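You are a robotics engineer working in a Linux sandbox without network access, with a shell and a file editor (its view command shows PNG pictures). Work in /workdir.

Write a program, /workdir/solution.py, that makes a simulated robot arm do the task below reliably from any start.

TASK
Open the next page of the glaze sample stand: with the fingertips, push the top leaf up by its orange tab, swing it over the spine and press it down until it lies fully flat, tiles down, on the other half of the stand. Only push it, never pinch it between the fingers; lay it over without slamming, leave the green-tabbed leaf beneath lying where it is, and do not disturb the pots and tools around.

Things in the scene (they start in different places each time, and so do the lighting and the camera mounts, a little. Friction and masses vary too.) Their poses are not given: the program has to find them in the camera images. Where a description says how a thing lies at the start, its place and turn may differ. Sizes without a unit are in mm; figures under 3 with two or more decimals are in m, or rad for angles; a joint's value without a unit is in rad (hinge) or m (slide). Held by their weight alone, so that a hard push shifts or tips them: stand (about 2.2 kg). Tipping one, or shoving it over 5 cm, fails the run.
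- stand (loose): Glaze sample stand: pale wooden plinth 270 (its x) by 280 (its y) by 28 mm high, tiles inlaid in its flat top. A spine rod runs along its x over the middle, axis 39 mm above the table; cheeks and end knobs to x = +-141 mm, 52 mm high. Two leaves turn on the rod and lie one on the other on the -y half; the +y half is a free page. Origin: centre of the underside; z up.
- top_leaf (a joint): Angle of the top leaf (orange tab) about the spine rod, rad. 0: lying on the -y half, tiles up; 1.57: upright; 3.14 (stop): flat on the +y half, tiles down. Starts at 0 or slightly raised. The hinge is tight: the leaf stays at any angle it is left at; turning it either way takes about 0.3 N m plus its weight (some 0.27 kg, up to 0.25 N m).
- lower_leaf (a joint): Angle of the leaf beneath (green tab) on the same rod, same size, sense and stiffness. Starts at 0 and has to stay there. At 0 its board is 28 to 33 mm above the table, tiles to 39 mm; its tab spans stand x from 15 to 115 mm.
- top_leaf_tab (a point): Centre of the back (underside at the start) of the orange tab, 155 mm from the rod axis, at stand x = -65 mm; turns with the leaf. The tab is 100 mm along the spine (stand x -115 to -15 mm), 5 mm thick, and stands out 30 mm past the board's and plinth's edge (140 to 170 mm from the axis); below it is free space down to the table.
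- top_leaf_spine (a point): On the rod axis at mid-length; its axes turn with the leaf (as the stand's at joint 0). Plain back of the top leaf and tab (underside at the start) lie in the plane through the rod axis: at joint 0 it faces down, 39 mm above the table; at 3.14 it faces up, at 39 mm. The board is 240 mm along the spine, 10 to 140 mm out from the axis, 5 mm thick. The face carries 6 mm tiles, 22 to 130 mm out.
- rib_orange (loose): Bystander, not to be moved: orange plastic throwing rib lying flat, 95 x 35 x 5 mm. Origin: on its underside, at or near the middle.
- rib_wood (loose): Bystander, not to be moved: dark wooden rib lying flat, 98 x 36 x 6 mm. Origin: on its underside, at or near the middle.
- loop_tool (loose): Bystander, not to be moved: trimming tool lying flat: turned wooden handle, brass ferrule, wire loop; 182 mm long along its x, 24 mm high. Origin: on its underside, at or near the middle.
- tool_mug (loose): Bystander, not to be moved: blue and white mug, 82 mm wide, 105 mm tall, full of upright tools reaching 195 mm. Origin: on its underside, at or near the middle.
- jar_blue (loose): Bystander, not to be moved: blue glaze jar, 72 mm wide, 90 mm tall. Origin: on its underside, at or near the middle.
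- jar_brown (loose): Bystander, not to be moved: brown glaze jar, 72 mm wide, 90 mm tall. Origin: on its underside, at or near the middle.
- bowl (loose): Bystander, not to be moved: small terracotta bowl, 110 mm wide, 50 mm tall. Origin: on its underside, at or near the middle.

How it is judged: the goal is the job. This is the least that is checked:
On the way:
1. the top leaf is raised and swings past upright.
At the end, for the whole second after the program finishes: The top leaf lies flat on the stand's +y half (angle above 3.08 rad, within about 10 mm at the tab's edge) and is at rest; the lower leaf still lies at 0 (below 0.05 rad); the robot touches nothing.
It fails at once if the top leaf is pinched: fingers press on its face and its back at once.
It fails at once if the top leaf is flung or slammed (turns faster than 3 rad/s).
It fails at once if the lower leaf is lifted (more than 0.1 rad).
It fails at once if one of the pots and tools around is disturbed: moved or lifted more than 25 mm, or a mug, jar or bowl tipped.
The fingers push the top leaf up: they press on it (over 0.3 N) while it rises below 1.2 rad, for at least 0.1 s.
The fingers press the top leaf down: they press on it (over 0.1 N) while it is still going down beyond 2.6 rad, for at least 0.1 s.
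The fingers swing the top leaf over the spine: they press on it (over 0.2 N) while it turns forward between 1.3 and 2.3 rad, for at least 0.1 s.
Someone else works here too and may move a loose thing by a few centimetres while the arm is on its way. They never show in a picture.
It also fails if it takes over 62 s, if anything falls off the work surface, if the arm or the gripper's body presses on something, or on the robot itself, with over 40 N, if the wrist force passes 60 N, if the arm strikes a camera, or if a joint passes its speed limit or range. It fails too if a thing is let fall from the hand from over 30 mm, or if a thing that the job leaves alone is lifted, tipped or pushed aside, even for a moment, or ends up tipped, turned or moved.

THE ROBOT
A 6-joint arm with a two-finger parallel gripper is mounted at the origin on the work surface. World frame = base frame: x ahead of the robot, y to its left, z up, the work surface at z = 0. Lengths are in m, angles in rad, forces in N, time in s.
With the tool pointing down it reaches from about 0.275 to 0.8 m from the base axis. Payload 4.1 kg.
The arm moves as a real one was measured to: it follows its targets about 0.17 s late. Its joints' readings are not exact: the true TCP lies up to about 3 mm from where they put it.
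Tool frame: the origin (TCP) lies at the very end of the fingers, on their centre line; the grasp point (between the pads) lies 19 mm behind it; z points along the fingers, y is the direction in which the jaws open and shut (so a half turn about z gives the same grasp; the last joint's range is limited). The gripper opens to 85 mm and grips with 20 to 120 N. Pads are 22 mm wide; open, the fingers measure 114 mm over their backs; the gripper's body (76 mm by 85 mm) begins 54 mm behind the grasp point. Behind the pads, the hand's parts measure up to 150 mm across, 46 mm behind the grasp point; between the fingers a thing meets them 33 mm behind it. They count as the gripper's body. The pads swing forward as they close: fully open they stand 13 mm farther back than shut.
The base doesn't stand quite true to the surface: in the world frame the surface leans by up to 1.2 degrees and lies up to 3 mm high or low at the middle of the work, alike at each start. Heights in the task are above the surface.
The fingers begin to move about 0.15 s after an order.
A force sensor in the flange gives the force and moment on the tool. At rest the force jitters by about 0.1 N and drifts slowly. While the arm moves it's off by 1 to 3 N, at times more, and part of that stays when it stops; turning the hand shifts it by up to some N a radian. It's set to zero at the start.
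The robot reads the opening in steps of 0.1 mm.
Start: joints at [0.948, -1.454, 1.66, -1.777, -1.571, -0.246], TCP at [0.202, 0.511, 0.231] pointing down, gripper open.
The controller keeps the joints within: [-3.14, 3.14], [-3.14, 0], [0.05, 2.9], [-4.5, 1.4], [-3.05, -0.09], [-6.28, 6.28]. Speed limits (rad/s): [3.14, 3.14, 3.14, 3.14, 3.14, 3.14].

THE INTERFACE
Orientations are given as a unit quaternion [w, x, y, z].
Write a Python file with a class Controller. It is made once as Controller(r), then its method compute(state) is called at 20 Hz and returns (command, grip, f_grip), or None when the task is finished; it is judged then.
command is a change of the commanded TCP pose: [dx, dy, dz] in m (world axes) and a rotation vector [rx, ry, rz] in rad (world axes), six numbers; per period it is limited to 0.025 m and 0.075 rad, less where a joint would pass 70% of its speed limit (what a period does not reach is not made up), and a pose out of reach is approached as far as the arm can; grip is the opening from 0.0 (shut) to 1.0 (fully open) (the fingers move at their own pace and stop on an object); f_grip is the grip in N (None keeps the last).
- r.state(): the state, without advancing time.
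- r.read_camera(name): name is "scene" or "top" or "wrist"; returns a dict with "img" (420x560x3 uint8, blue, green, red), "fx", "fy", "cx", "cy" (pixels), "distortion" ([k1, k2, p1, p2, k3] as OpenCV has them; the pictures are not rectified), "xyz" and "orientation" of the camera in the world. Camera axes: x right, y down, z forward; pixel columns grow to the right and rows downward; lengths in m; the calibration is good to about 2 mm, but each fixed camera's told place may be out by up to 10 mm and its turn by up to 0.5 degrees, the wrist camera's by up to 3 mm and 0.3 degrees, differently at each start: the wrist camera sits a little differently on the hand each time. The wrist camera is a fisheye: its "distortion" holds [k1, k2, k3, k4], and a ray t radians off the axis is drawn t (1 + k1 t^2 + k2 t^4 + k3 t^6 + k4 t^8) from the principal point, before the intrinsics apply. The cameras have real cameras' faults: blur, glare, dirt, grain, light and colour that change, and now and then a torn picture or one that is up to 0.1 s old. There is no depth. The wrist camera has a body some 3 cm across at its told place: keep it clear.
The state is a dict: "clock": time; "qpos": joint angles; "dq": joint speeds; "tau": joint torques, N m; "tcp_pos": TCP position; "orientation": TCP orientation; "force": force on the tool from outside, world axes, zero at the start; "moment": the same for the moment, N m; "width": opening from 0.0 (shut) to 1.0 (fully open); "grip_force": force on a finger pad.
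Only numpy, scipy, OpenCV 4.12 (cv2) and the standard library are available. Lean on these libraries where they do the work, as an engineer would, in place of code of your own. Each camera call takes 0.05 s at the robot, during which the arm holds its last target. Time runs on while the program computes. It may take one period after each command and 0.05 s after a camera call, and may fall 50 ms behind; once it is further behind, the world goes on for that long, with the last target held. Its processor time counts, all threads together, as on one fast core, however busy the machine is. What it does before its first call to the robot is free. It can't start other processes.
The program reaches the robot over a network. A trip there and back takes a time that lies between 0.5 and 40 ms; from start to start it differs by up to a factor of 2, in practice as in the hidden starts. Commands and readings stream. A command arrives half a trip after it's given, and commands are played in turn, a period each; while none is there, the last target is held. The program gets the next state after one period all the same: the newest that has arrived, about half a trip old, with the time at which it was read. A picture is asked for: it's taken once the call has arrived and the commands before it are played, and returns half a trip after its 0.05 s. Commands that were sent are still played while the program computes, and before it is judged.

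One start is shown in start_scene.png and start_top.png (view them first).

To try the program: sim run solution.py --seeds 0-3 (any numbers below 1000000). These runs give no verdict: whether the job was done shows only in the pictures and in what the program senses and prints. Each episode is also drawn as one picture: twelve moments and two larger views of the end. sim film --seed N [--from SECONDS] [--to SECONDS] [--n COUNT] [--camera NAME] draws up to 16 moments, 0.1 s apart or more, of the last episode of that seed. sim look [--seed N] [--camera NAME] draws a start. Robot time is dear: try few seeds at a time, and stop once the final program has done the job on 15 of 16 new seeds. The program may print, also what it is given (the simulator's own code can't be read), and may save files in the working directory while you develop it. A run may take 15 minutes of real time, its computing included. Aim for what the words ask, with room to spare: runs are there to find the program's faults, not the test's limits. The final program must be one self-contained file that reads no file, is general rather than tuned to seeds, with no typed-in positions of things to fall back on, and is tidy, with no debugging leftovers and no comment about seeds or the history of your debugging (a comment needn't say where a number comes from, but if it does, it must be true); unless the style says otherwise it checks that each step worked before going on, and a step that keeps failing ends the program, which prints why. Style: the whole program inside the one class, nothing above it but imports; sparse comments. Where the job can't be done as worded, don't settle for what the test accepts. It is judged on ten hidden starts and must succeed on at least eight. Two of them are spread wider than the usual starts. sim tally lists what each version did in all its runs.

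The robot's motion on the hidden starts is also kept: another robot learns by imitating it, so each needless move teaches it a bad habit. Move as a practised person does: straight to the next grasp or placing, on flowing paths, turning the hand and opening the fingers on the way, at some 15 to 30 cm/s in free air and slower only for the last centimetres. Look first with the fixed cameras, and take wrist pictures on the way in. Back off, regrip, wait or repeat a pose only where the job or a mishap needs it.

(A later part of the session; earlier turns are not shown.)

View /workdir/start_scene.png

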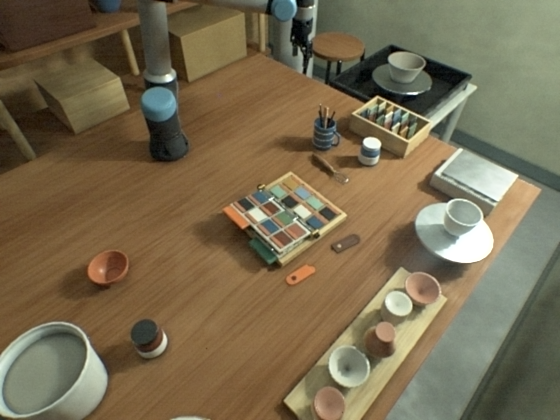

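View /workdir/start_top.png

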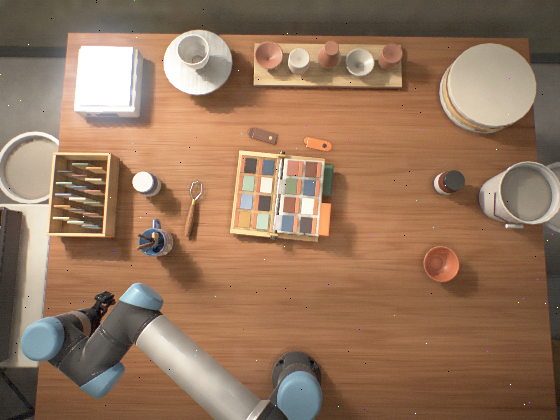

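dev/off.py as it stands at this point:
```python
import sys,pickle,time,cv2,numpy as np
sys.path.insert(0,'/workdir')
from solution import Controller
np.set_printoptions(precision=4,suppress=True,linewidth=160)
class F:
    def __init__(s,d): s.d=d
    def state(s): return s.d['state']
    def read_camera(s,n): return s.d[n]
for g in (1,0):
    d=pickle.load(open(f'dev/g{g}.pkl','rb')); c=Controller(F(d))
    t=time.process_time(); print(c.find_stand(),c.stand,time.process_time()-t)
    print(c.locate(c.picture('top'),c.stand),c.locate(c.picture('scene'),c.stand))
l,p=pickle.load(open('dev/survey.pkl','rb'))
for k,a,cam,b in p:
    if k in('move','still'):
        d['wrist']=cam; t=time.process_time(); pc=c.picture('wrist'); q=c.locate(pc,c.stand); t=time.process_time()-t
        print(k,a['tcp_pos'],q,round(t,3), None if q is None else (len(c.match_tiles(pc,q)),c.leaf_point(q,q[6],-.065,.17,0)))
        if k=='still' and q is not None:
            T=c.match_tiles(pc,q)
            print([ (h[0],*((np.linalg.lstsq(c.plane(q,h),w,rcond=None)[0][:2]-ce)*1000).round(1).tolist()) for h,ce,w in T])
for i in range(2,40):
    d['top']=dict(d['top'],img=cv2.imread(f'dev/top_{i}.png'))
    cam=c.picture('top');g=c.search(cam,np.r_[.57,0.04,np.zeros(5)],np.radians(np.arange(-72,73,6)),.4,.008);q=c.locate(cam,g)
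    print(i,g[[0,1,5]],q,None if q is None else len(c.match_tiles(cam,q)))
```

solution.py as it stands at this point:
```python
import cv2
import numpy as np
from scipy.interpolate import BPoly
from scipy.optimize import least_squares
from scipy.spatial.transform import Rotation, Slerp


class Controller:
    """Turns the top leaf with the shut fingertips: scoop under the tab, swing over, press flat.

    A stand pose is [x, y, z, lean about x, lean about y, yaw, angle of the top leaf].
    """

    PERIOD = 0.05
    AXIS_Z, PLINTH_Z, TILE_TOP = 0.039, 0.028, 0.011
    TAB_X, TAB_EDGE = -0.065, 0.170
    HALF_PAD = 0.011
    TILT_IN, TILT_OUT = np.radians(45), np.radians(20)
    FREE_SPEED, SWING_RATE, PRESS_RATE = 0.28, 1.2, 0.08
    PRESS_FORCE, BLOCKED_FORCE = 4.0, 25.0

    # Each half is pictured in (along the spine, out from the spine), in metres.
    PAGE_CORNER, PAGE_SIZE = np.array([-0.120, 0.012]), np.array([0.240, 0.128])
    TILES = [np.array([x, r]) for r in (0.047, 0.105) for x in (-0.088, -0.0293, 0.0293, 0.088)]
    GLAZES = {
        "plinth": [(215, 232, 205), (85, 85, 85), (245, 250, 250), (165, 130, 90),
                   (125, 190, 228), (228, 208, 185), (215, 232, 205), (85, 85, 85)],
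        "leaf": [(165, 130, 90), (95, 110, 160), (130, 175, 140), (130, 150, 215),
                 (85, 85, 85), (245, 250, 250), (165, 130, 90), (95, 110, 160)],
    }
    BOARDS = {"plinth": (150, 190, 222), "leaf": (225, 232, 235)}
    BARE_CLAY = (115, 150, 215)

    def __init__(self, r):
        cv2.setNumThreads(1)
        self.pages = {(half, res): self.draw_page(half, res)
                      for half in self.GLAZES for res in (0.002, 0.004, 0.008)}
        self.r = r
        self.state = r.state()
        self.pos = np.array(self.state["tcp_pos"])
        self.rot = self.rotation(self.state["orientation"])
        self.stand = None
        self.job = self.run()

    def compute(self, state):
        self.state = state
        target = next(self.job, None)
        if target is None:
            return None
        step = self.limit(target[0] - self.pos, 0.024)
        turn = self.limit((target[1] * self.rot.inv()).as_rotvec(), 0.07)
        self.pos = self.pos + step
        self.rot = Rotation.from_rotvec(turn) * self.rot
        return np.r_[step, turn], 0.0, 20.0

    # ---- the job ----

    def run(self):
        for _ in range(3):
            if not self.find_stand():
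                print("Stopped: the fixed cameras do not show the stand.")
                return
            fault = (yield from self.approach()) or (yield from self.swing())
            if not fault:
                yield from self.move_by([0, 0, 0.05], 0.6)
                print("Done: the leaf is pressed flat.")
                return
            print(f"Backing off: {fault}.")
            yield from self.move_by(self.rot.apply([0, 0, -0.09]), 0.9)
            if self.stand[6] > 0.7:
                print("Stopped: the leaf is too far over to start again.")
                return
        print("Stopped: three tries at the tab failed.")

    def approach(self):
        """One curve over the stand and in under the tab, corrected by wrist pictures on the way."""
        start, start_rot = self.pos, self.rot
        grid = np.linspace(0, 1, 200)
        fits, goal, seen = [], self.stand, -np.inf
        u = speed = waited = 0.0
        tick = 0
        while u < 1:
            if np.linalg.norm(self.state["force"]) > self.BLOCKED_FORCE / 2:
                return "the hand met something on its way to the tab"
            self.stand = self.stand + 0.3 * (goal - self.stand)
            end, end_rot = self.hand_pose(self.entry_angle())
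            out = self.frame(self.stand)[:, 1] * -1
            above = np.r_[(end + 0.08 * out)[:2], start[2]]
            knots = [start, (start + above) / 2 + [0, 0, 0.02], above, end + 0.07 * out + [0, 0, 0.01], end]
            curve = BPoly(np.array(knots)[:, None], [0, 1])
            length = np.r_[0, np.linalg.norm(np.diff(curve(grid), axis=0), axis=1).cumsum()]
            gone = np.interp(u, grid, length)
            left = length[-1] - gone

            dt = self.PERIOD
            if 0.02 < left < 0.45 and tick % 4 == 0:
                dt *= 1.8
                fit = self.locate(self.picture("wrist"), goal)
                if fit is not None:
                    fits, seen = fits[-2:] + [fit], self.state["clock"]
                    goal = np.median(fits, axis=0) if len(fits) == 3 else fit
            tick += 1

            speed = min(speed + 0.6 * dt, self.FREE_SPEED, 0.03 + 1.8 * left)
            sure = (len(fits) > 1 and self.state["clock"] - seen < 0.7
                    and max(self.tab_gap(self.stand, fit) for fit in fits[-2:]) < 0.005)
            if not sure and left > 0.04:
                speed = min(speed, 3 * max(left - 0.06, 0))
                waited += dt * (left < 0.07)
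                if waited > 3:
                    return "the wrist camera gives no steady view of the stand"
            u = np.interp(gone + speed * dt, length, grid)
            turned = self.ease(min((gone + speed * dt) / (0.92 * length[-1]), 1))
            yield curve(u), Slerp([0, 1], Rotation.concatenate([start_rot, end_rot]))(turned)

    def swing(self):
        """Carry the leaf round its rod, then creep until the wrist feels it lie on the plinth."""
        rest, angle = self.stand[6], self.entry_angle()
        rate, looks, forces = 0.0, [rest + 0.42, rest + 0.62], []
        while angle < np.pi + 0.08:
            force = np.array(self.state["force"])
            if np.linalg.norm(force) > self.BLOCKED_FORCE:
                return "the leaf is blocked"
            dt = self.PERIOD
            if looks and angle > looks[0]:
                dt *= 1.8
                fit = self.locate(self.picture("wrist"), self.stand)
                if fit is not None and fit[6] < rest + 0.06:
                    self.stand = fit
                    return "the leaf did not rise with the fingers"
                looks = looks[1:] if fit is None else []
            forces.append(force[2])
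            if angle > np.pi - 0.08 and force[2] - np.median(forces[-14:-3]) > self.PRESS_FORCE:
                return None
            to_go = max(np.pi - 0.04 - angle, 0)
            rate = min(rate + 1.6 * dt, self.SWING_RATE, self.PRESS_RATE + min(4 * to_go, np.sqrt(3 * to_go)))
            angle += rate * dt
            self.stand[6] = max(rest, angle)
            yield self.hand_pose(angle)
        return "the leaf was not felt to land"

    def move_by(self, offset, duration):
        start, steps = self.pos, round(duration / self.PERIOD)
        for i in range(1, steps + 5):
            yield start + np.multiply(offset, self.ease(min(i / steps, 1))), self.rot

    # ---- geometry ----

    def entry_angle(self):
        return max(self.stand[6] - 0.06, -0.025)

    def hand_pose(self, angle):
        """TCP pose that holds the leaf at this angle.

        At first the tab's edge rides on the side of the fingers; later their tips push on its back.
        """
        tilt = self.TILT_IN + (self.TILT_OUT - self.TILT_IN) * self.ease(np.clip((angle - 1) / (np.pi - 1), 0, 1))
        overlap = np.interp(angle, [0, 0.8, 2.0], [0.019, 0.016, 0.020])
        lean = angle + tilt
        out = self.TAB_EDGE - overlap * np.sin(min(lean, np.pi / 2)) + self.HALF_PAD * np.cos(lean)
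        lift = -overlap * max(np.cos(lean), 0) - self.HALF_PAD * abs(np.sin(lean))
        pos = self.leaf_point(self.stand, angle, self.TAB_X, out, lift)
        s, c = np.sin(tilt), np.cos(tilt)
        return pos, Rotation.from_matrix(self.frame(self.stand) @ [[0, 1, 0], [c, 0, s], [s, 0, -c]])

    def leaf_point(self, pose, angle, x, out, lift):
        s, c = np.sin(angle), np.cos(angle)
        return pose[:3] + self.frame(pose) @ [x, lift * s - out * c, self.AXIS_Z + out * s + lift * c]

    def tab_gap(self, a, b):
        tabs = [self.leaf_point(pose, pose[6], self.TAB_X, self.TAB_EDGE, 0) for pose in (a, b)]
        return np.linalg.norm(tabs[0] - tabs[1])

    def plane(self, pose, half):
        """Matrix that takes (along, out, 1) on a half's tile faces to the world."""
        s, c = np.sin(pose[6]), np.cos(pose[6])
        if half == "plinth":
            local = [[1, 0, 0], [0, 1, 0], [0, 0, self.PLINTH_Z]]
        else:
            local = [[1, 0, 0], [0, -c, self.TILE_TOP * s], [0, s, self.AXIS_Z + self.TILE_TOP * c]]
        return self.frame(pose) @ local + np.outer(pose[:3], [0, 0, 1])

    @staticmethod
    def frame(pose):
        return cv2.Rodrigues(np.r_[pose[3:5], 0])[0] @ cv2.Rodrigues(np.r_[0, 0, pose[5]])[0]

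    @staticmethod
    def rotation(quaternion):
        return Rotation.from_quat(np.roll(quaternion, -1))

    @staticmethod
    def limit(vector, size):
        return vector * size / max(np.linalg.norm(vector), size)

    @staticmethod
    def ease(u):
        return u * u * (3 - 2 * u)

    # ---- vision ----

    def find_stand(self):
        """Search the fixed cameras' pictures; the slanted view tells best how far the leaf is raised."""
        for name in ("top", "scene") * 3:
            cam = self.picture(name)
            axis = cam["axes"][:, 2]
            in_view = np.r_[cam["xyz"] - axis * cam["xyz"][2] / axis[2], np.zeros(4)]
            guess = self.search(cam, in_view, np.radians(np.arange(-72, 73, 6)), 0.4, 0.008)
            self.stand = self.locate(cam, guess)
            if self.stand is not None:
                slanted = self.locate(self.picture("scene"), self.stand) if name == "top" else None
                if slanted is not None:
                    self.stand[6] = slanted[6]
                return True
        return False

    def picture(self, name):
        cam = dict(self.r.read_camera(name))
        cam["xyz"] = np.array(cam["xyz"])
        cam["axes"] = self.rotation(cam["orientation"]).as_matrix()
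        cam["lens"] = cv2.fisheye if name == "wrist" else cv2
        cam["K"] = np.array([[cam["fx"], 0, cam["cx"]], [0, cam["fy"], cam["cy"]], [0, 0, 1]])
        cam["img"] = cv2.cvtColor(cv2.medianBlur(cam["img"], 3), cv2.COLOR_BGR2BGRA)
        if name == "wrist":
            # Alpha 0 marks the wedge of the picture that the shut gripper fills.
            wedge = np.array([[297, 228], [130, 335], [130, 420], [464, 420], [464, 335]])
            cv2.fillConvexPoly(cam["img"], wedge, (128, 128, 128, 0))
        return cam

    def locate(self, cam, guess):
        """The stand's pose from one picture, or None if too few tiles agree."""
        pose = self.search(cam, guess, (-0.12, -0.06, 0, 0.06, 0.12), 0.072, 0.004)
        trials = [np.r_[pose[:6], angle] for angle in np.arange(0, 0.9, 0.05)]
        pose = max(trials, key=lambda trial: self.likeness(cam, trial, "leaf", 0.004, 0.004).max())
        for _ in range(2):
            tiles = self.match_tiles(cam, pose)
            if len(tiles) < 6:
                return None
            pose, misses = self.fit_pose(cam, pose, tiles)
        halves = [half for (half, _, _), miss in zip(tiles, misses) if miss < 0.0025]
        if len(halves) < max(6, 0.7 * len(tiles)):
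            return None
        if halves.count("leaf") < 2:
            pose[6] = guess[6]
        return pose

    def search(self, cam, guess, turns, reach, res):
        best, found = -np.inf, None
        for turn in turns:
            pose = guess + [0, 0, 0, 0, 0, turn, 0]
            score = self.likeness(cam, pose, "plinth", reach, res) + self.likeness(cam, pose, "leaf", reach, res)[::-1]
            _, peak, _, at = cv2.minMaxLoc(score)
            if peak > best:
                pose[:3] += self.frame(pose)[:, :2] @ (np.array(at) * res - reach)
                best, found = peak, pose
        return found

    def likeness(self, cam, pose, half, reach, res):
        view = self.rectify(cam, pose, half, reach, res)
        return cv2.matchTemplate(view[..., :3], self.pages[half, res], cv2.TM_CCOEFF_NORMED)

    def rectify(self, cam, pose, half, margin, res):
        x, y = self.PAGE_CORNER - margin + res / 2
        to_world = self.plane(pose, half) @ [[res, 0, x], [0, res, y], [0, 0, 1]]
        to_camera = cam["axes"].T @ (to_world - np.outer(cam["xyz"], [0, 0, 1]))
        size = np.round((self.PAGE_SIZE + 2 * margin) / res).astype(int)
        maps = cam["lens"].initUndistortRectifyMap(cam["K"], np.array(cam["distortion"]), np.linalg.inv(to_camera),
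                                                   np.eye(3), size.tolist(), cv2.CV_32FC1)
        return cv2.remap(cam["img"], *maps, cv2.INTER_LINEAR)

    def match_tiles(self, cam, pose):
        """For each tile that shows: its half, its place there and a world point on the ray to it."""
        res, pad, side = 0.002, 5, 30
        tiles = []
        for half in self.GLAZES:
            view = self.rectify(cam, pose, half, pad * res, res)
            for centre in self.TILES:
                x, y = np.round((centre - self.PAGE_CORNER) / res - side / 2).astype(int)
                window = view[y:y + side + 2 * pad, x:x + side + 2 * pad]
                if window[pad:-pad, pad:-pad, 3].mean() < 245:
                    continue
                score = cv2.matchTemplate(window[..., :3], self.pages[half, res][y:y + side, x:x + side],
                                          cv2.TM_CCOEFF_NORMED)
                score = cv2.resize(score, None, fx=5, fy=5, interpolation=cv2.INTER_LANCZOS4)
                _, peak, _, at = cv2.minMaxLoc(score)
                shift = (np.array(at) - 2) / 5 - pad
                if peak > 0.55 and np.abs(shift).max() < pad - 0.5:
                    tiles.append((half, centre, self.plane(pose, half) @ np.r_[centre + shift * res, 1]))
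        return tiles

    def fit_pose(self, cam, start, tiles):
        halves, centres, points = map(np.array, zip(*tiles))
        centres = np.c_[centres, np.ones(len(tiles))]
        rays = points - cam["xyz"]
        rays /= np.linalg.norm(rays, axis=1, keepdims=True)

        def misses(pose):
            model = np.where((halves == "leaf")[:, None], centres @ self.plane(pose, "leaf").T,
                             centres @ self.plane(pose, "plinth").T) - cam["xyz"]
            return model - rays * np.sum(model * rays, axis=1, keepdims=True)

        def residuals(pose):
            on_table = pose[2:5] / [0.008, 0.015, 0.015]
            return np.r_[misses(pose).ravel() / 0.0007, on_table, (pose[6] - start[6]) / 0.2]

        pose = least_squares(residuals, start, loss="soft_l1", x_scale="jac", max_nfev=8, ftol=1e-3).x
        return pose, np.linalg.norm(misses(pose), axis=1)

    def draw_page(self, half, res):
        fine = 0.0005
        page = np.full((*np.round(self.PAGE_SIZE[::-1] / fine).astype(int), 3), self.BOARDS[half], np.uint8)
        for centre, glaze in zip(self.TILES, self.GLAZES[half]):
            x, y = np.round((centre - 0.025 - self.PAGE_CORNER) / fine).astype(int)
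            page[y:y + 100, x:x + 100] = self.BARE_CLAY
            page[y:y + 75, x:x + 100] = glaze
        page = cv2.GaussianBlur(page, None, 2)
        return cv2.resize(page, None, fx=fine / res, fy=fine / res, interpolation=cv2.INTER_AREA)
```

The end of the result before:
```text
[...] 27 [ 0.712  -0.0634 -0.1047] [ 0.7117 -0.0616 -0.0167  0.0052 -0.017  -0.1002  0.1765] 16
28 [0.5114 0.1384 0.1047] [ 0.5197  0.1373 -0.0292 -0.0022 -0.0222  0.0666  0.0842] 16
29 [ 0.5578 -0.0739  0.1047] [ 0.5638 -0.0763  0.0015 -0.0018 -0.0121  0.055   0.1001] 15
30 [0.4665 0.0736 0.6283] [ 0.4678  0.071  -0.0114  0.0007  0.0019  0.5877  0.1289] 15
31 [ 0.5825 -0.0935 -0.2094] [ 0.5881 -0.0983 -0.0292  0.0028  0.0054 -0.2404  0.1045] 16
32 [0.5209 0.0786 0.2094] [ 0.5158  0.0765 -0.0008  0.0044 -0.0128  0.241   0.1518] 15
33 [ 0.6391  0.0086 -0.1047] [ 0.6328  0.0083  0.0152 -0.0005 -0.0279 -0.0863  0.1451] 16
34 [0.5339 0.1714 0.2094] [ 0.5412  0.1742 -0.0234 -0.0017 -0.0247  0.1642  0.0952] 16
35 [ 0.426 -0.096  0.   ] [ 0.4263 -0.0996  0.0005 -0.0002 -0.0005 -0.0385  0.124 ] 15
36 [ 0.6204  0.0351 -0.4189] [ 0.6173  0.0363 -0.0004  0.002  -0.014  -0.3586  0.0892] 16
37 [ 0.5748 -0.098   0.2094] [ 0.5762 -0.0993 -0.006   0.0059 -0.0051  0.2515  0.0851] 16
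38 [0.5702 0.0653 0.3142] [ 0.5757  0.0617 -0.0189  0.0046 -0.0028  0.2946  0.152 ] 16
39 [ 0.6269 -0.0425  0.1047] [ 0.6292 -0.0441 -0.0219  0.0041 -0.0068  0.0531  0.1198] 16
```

```bash
cd /workdir; cat > dev/v.py <<'E'
exec(open('dev/off.py').read().split("for k,a,cam,b in p:")[0])
rows=[]
for k,a,cam,b in [x for x in p if x[0]=='still']:
    d['wrist']=cam; pc=c.picture('wrist'); q=c.locate(pc,c.stand)
    if q[6]>.2: q[6]=.14
    row=[]
    for h in ('plinth','leaf'):
        v=c.rectify(pc,q,h,0.01,0.0004)[...,:3].copy()
        for ce in c.TILES:
            x,y=np.round((ce-.025-c.PAGE_CORNER+.01)/.0004).astype(int)
            cv2.rectangle(v,(x,y),(x+125,y+94),(0,0,255));cv2.rectangle(v,(x,y),(x+125,y+125),(0,0,255))
        row.append(v)
    rows.append(np.hstack(row))
cv2.imwrite('dev/m.png',np.vstack(rows))
E
python3 dev/v.py
```

View /workdir/dev/m.png

```text
True [ 0.5275  0.0036 -0.0088  0.0055 -0.0086  0.2901  0.0525] 0.2453053329999999
[ 0.5276  0.0036 -0.0092  0.0061 -0.0115  0.2901  0.0184] [ 0.535  -0.0088 -0.0074  0.0033 -0.0008  0.2829  0.0525]
True [ 0.5763 -0.0492  0.0042  0.0024 -0.003  -0.5485  0.2359] 0.24715539599999992
[ 0.5763 -0.0492  0.0042  0.0023 -0.0038 -0.5484  0.151 ] [ 0.5668 -0.0491  0.0088  0.0605 -0.0182 -0.542   0.2382]
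```

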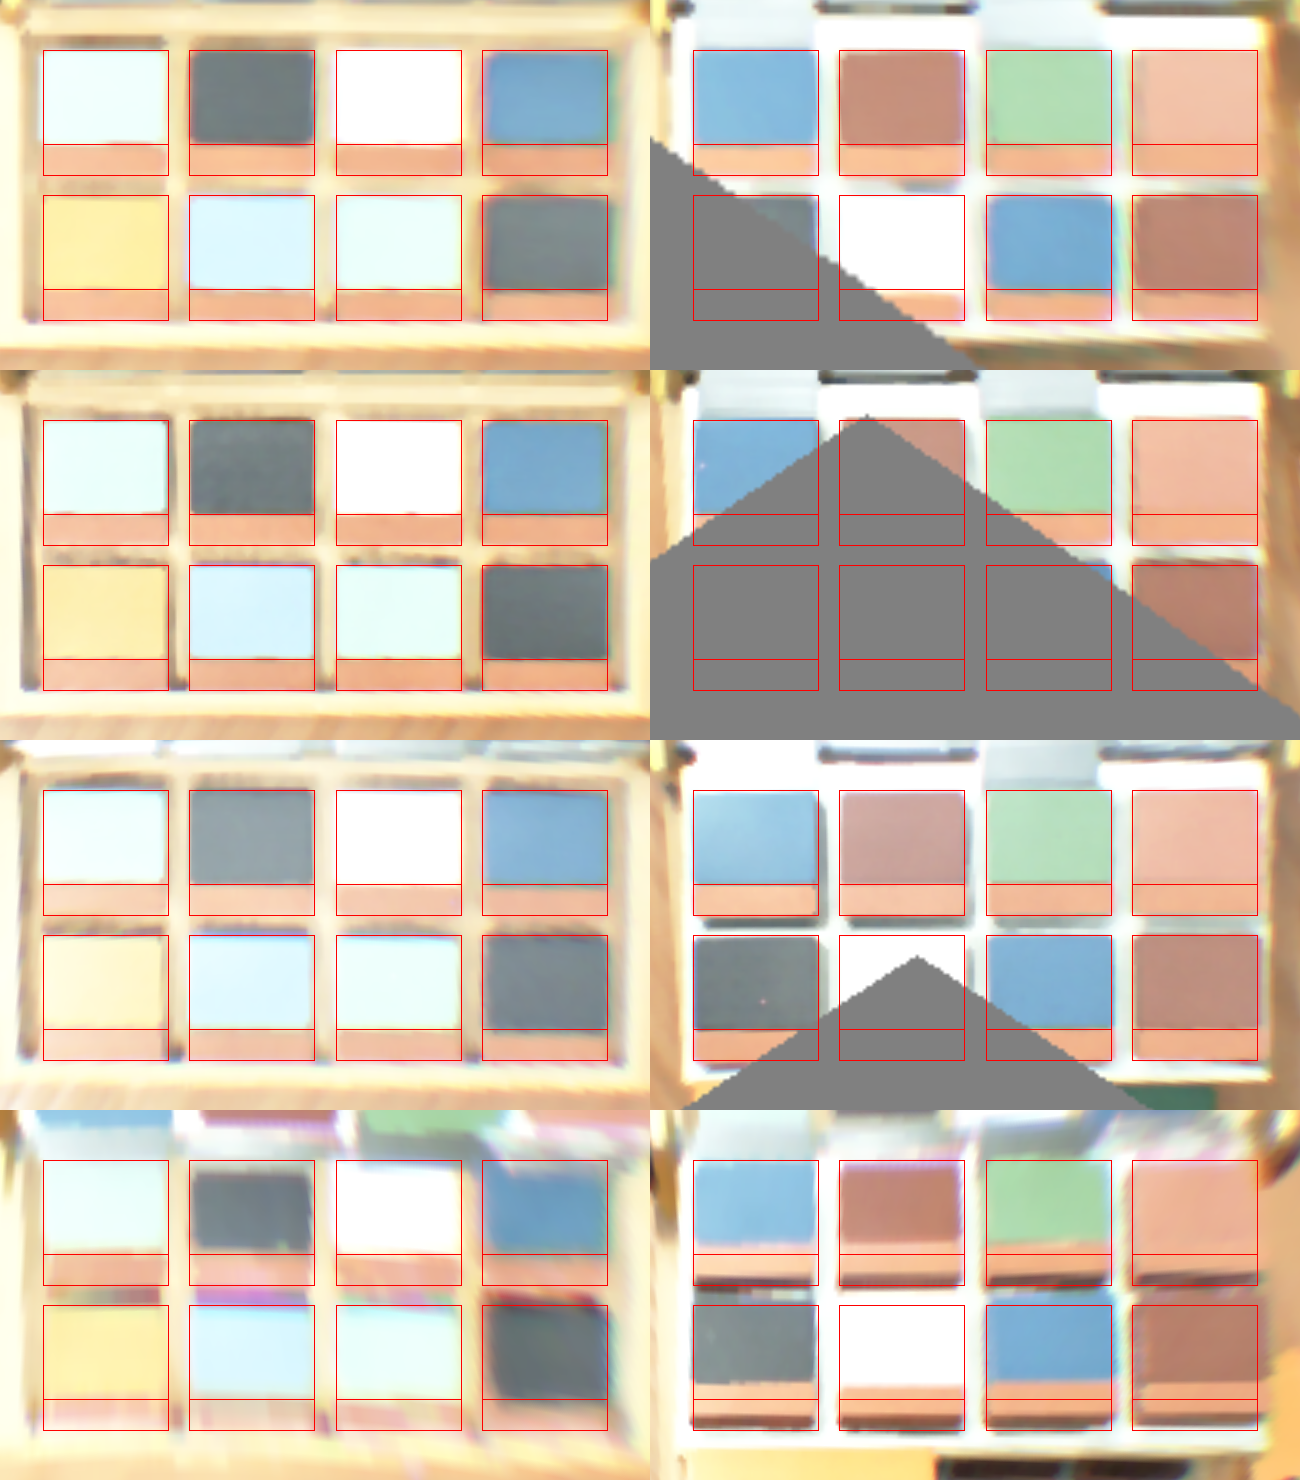

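```bash
cd /workdir; python3 - <<'E'
s=open('solution.py').read()
a=s.index("    def locate("); b=s.index("    def search(")
s=s[:a]+'''    def locate(self, cam, guess):
        """The stand's pose from one picture, or None if the tiles do not bear it out."""
        pose = self.search(cam, guess, (-0.12, -0.06, 0, 0.06, 0.12), 0.072, 0.004)
        trials = [np.r_[pose[:6], angle] for angle in np.arange(0, 0.9, 0.05)]
        pose = max(trials, key=lambda trial: self.likeness(cam, trial, "leaf", 0.004, 0.004).max())
        for reach in (10, 6, 4):
            edges = self.find_edges(cam, pose, "plinth", reach) + self.find_edges(cam, pose, "leaf", reach)
            if len(edges) < 16:
                return None
            pose, misses = self.fit_pose(cam, pose, edges)
        halves = [edge[0] for edge, miss in zip(edges, misses) if abs(miss) < 0.0015]
        alike = max(self.likeness(cam, pose, half, 0, 0.004).max() for half in self.GLAZES)
        if len(halves) < max(16, 0.6 * len(edges)) or alike < 0.5:
            return None
        if halves.count("leaf") < 6:
            pose[6] = guess[6]
        return pose

'''+s[b:]
a=s.index("    def match_tiles("); b=s.index("    def draw_page(")
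s=s[:a]+'''    def find_edges(self, cam, pose, half, reach):
        """Borders of the glazed patches, sought within reach mm of where the pose puts them.

        Each is (half, its point on that half, normal of the plane through it and the camera).
        """
        res, margin = 0.001, 0.012
        view = self.rectify(cam, pose, half, margin, res)
        plane = self.plane(pose, half)
        eye = np.linalg.lstsq(plane[:, :2], cam["xyz"] - plane[:, 2], rcond=None)[0]
        steps = np.arange(-reach - 3, reach + 1)
        edges = []
        for centre in self.TILES:
            for offset, outward in self.GLAZE_BORDERS:
                point, outward = centre + offset, np.array(outward)
                # A raised tile shows its flank, not its border, on the sides that face the camera.
                if half == "leaf" and outward[1] < 1 and (eye - point) @ outward > 0.02:
                    continue
                middle = (point - self.PAGE_CORNER + margin) / res - 0.5
                along = outward[::-1]
                to_view = np.c_[along, outward, middle - 12 * along + steps[0] * outward]
                strip = cv2.warpAffine(view, to_view, (25, len(steps)), flags=cv2.INTER_LINEAR | cv2.WARP_INVERSE_MAP)
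                profile = strip.mean(axis=1)
                change = np.linalg.norm(profile[:, :3] - profile[:3, :3].mean(axis=0), axis=1)
                level = change.max() / 2
                i = np.argmax(change > level)
                if profile[:, 3].min() < 250 or level < 12 or i < 3:
                    continue
                shift = np.interp(level, change[i - 1:i + 1], steps[i - 1:i + 1]) * res
                normal = np.cross(plane @ np.r_[point + shift * outward, 1] - cam["xyz"], plane[:, :2] @ along)
                edges.append((half, np.r_[point, 1], normal / np.linalg.norm(normal)))
        return edges

    def fit_pose(self, cam, start, edges):
        halves, points, normals = map(np.array, zip(*edges))
        on_leaf = (halves == "leaf")[:, None]

        def misses(pose):
            model = np.where(on_leaf, points @ self.plane(pose, "leaf").T, points @ self.plane(pose, "plinth").T)
            return np.sum((model - cam["xyz"]) * normals, axis=1)

        def residuals(pose):
            on_table = pose[2:5] / [0.004, 0.01, 0.01]
            return np.r_[np.arcsinh(misses(pose) / 0.0008), on_table, (pose[6] - start[6]) / 0.2]

        pose = least_squares(residuals, start, x_scale="jac", max_nfev=6, ftol=1e-2).x
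        return pose, misses(pose)

'''+s[b:]
s=s.replace('''    GLAZES = {''','''    GLAZE_BORDERS = [((0, 0.0125), (0, 1)), ((0, -0.025), (0, -1)),
                     ((0.025, -0.006), (1, 0)), ((-0.025, -0.006), (-1, 0))]
    GLAZES = {''').replace("(0.002, 0.004, 0.008)","(0.004, 0.008)")
open('solution.py','w').write(s)
o=open('dev/off.py').read()
o=o.replace("len(c.match_tiles(pc,q))","stat(pc,q)").replace("len(c.match_tiles(cam,q))","stat(cam,q)")
a=o.index("        if k=='still'");b=o.index("for i in range(2,40)")
o=o[:a]+o[b:]
o=o.replace("for g in (1,0)",'''def stat(cam,q):
    e=c.find_edges(cam,q,'plinth',4)+c.find_edges(cam,q,'leaf',4); m=c.fit_pose(cam,q,e)[1]
    return len(e),int((abs(m)<.0015).sum()),[round(float(c.likeness(cam,q,h,0,.004).max()),2) for h in c.GLAZES]
for g in (1,0)''')
open('dev/off.py','w').write(o)
E
OMP_NUM_THREADS=1 OPENBLAS_NUM_THREADS=1 python3 dev/off.py
```

```text
True [ 0.5266  0.004  -0.0016  0.0019 -0.0022  0.2884  0.0703] 0.24206867599999998
[ 0.5266  0.004  -0.0016  0.0019 -0.0022  0.2884  0.0084] [ 0.5372 -0.0095 -0.0049  0.002  -0.0043  0.2874  0.0691]
True [ 0.5765 -0.049   0.0049 -0.0009 -0.0047 -0.548   0.1328] 0.23657775300000006
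[ 0.5765 -0.049   0.0048 -0.0009 -0.0047 -0.548   0.1415] [ 0.5608 -0.0436  0.0034  0.0082 -0.0102 -0.5473  0.1328]
move [0.2026 0.511  0.2313] [ 0.5861 -0.0373  0.0011 -0.0056 -0.0121 -0.4979  0.1328] 0.061 ((35, 34, [0.84, 0.35]), array([ 0.4478, -0.154 ,  0.0616]))
move [0.2073 0.5023 0.2314] [ 0.5855 -0.0365  0.0025 -0.0021 -0.0113 -0.5085  0.1328] 0.06 ((34, 33, [0.84, 0.35]), array([ 0.446 , -0.1519,  0.0627]))
move [0.2196 0.4796 0.2319] [ 0.584  -0.0354  0.0035 -0.0014 -0.0144 -0.5029  0.1388] 0.059 ((35, 34, [0.86, 0.39]), array([ 0.445 , -0.1516,  0.0642]))
move [0.2386 0.4445 0.2326] [ 0.583  -0.0363  0.0033 -0.0015 -0.014  -0.5073  0.1471] 0.059 ((35, 34, [0.88, 0.44]), array([ 0.4436, -0.1516,  0.0655]))
move [0.2623 0.4006 0.2335] [ 0.5822 -0.0378  0.0029  0.0016 -0.013  -0.5078  0.1405] 0.059 ((37, 37, [0.89, 0.51]), array([ 0.4427, -0.1534,  0.0637]))
move [0.2897 0.3498 0.2345] [ 0.5814 -0.0406  0.0009  0.0031 -0.0079 -0.5128  0.1764] 0.059 ((40, 39, [0.91, 0.58]), array([ 0.4421, -0.1547,  0.0683]))
move [0.3187 0.2959 0.2355] [ 0.5809 -0.0427  0.0007  0.0009 -0.0084 -0.5113  0.1669] 0.061 ((43, 42, [0.92, 0.64]), array([ 0.4416, -0.1572,  0.0666]))
move [0.3482 0.2411 0.2365] [ 0.5802 -0.045  -0.0001 -0.0008 -0.0096 -0.5088  0.1706] 0.061 ((43, 40, [0.93, 0.67]), array([ 0.4412, -0.1596,  0.0665]))
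move [0.3765 0.1882 0.2374] [ 0.5787 -0.046   0.     -0.001  -0.0104 -0.5067  0.1755] 0.059 ((44, 42, [0.94, 0.68]), array([ 0.44  , -0.1607,  0.0674]))
move [0.4022 0.1402 0.2383] [ 0.5773 -0.047  -0.0002  0.0015 -0.012  -0.5062  0.1774] 0.059 ((44, 41, [0.94, 0.68]), array([ 0.4385, -0.1619,  0.067 ]))
move [0.4236 0.0998 0.2391] [ 0.5756 -0.0474  0.0007  0.0002 -0.01   -0.5079  0.1639] 0.059 ((44, 42, [0.94, 0.67]), array([ 0.4366, -0.1624,  0.066 ]))
move [0.4395 0.07   0.2396] [ 0.5751 -0.0482  0.0007 -0.0022 -0.0129 -0.5055  0.1584] 0.057 ((45, 43, [0.95, 0.66]), array([ 0.4361, -0.1635,  0.065 ]))
still [0.45 0.05 0.24] [ 0.5744 -0.0485  0.0009 -0.0031 -0.0118 -0.5057  0.1633] 0.06 ((45, 43, [0.93, 0.64]), array([ 0.4355, -0.1636,  0.0662]))
still [ 0.53 -0.03  0.13] [ 0.5721 -0.0508  0.0025 -0.     -0.0013 -0.5063  0.1328] 0.058 ((36, 35, [0.9, 0.27]), array([ 0.4334, -0.1667,  0.0639]))
still [ 0.5  -0.12  0.13] [ 0.5701 -0.0517  0.0014 -0.0052 -0.0063 -0.506   0.1445] 0.059 ((52, 49, [0.84, 0.44]), array([ 0.4313, -0.1671,  0.0646]))
move [ 0.5  -0.12  0.13] [ 0.57   -0.0517  0.0014 -0.005  -0.0064 -0.5061  0.1446] 0.061 ((52, 48, [0.84, 0.43]), array([ 0.4312, -0.167 ,  0.0645]))
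move [ 0.4981 -0.1209  0.1292] [ 0.5698 -0.0516  0.0014 -0.0033 -0.0053 -0.5048  0.1438] 0.061 ((52, 49, [0.85, 0.49]), array([ 0.4312, -0.1672,  0.0644]))
move [ 0.4919 -0.124   0.1267] [ 0.5697 -0.0516  0.0015 -0.0043 -0.0068 -0.505   0.1421] 0.06 ((53, 50, [0.84, 0.44]), array([ 0.431 , -0.1671,  0.0641]))
move [ 0.4816 -0.1291  0.1226] [ 0.5697 -0.0511  0.001  -0.0053 -0.0096 -0.5066  0.1426] 0.06 ((55, 51, [0.84, 0.49]), array([ 0.4306, -0.1664,  0.0634]))
move [ 0.4687 -0.1356  0.1173] [ 0.5696 -0.051   0.0011 -0.0066 -0.0107 -0.5064  0.1477] 0.062 ((56, 52, [0.84, 0.53]), array([ 0.4306, -0.1661,  0.0644]))
move [ 0.4542 -0.1428  0.1115] [ 0.5697 -0.0504  0.0006 -0.0051 -0.0127 -0.5066  0.1512] 0.063 ((58, 54, [0.83, 0.55]), array([ 0.4305, -0.1655,  0.064 ]))
move [ 0.4394 -0.1502  0.1055] [ 0.5696 -0.0505  0.0007 -0.0069 -0.0154 -0.5076  0.1577] 0.063 ((57, 51, [0.87, 0.61]), array([ 0.4302, -0.1651,  0.0651]))
move [ 0.4255 -0.1572  0.1   ] [ 0.5691 -0.0507  0.001  -0.0032 -0.0182 -0.5084  0.1711] 0.062 ((56, 54, [0.88, 0.61]), array([ 0.4295, -0.1652,  0.0668]))
move [ 0.4135 -0.1632  0.0952] [ 0.5695 -0.0502  0.001  -0.0083 -0.021  -0.5102  0.163 ] 0.063 ((55, 50, [0.88, 0.59]), array([ 0.4295, -0.1643,  0.0656]))
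move [ 0.405  -0.1675  0.0919] [ 0.5694 -0.0499  0.0014 -0.0115 -0.0206 -0.5114  0.1554] 0.062 ((55, 50, [0.87, 0.54]), array([ 0.4292, -0.1638,  0.0652]))
still [ 0.4  -0.17  0.09] [ 0.5698 -0.0496  0.0011 -0.0148 -0.0216 -0.5138  0.1528] 0.061 ((55, 50, [0.86, 0.53]), array([ 0.4292, -0.163 ,  0.0647]))
2 [ 0.627  -0.0303 -0.1047] [ 0.6305 -0.0341 -0.0134 -0.0036  0.0083 -0.0749  0.0542] (52, 49, [0.91, 0.85])
3 [ 0.5876 -0.1198  0.2094] [ 0.5888 -0.1229 -0.0089 -0.0037  0.      0.1717 -0.0036] (46, 44, [0.94, 0.82])
4 [ 0.5784 -0.0637 -0.3142] [ 0.5779 -0.0658 -0.0137 -0.0035  0.0056 -0.3231  0.1709] (55, 50, [0.92, 0.83])
5 [ 0.6463  0.0148 -0.4189] [ 0.6482  0.0116 -0.0061  0.0004  0.0007 -0.4291 -0.0261] (56, 55, [0.94, 0.88])
6 [ 0.6313 -0.0304 -0.3142] [ 0.631  -0.0302 -0.002  -0.003  -0.0099 -0.3312  0.1823] (56, 54, [0.92, 0.85])
7 [ 0.49 -0.    0.  ] [ 0.4907 -0.0003 -0.0036 -0.0024 -0.0046 -0.0254  0.059 ] (51, 50, [0.94, 0.91])
8 [0.4542 0.213  0.6283] [ 0.4559  0.2102 -0.0049  0.0059 -0.0097  0.6293  0.1531] (55, 51, [0.93, 0.85])
9 [ 0.5162 -0.0532  0.3142] [ 0.5198 -0.0512 -0.0136 -0.0058  0.0008  0.2854 -0.0031] (45, 41, [0.93, 0.87])
10 [0.666 0.048 0.   ] [ 0.6653  0.0478 -0.0078 -0.0004 -0.0078  0.0179  0.0943] (53, 48, [0.96, 0.87])
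11 [0.522 0.088 0.   ] [ 0.5205  0.082  -0.0121 -0.0045  0.0036 -0.0577  0.102 ] (40, 28, [0.62, 0.68])
12 [ 0.6402  0.1396 -0.2094] [ 0.6374  0.1418 -0.0065  0.0002 -0.0039 -0.1571  0.028 ] (53, 51, [0.95, 0.84])
13 [0.5026 0.1647 0.2094] [ 0.5067  0.1675 -0.0113 -0.0045 -0.0062  0.1643  0.0465] (54, 47, [0.89, 0.85])
14 [0.6646 0.058  0.1047] [ 0.6685  0.0592 -0.0016  0.0015 -0.0104  0.0777  0.0987] (55, 53, [0.93, 0.89])
15 [ 0.5379 -0.0589 -0.3142] [ 0.543  -0.0659 -0.0122 -0.0034  0.003  -0.3642  0.1126] (55, 54, [0.9, 0.89])
16 [ 0.6483  0.0234 -0.2094] [ 0.6507  0.0187 -0.0113 -0.0023  0.0071 -0.1972  0.167 ] (54, 49, [0.95, 0.88])
17 [ 0.618 -0.064  0.   ] [ 0.6235 -0.0682 -0.0012  0.0001 -0.0098 -0.0246  0.0008] (46, 43, [0.97, 0.92])
18 [ 0.6089  0.0914 -0.5236] [ 0.6049  0.0864 -0.0071 -0.0065 -0.0135 -0.5455  0.2235] (52, 42, [0.94, 0.81])
19 [ 0.6128  0.0876 -0.733 ] [ 0.611   0.086  -0.0092 -0.0045 -0.0003 -0.7139  0.0511] (55, 53, [0.94, 0.85])
20 [ 0.5943 -0.035  -0.1047] [ 0.5959 -0.0373 -0.0064 -0.0013 -0.0012 -0.0757 -0.0042] (46, 44, [0.91, 0.85])
21 [ 0.5914  0.0162 -0.8378] [ 0.5889  0.0124 -0.0001  0.0006  0.0013 -0.8     0.0726] (55, 53, [0.96, 0.91])
22 [ 0.5382  0.0059 -0.2094] [ 0.5379  0.0034  0.0049 -0.0008 -0.0074 -0.1954  0.1154] (55, 55, [0.93, 0.89])
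23 [ 0.6466  0.0155 -0.2094] [ 0.6497  0.0163 -0.0103 -0.0035 -0.0058 -0.2325  0.1135] (55, 50, [0.93, 0.87])
24 [ 0.4791 -0.0902  0.1047] [ 0.4778 -0.093  -0.0093 -0.0033  0.0005  0.0787  0.0627] (48, 47, [0.94, 0.88])
25 [ 0.583  -0.0069  0.1047] [ 0.5839 -0.0104 -0.0142 -0.0096  0.0037  0.0841 -0.1044] (45, 41, [0.94, 0.8])
26 [ 0.57 -0.04  0.  ] [ 0.5759 -0.0395 -0.0126 -0.0042 -0.0007 -0.0557  0.1089] (55, 50, [0.93, 0.88])
27 [ 0.712  -0.0634 -0.1047] [ 0.7087 -0.0607 -0.008   0.0005 -0.004  -0.1032  0.1822] (55, 53, [0.94, 0.88])
28 [0.5114 0.1384 0.1047] [ 0.5168  0.1362 -0.0127 -0.0053 -0.0016  0.064   0.0897] (54, 48, [0.92, 0.78])
29 [ 0.5578 -0.0739  0.1047] [ 0.564  -0.0759  0.0014  0.001  -0.006   0.0572  0.0505] (48, 48, [0.94, 0.85])
30 [0.4665 0.0736 0.6283] [ 0.467   0.0705 -0.0038 -0.0014 -0.001   0.5881  0.1524] (56, 55, [0.9, 0.85])
31 [ 0.5825 -0.0935 -0.2094] [ 0.5856 -0.0968 -0.0161 -0.0005  0.0122 -0.2408  0.107 ] (55, 51, [0.93, 0.85])
32 [0.5209 0.0786 0.2094] [ 0.5155  0.077  -0.0016  0.0011 -0.008   0.2418  0.1206] (55, 54, [0.88, 0.87])
33 [ 0.6391  0.0086 -0.1047] [ 0.6342  0.0088  0.0086  0.0021 -0.0159 -0.0859  0.1045] (55, 55, [0.94, 0.9])
34 [0.5339 0.1714 0.2094] [ 0.5385  0.1732 -0.0123 -0.0043 -0.0021  0.1613  0.1102] (54, 50, [0.94, 0.86])
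35 [ 0.426 -0.096  0.   ] [ 0.4266 -0.0991  0.003   0.001  -0.005  -0.0305  0.0167] (48, 47, [0.86, 0.81])
36 [ 0.6204  0.0351 -0.4189] [ 0.6174  0.0368 -0.001   0.0005 -0.0072 -0.3569  0.0593] (54, 54, [0.93, 0.92])
37 [ 0.5748 -0.098   0.2094] [ 0.5756 -0.0991 -0.0028 -0.      0.0017  0.252   0.047 ] (47, 47, [0.87, 0.82])
38 [0.5702 0.0653 0.3142] [ 0.5737  0.0616 -0.0084 -0.0008 -0.0027  0.2952  0.1821] (54, 51, [0.92, 0.84])
39 [ 0.6269 -0.0425  0.1047] [ 0.6264 -0.0435 -0.0117 -0.0041  0.0057  0.0507  0.1063] (47, 45, [0.93, 0.82])
```

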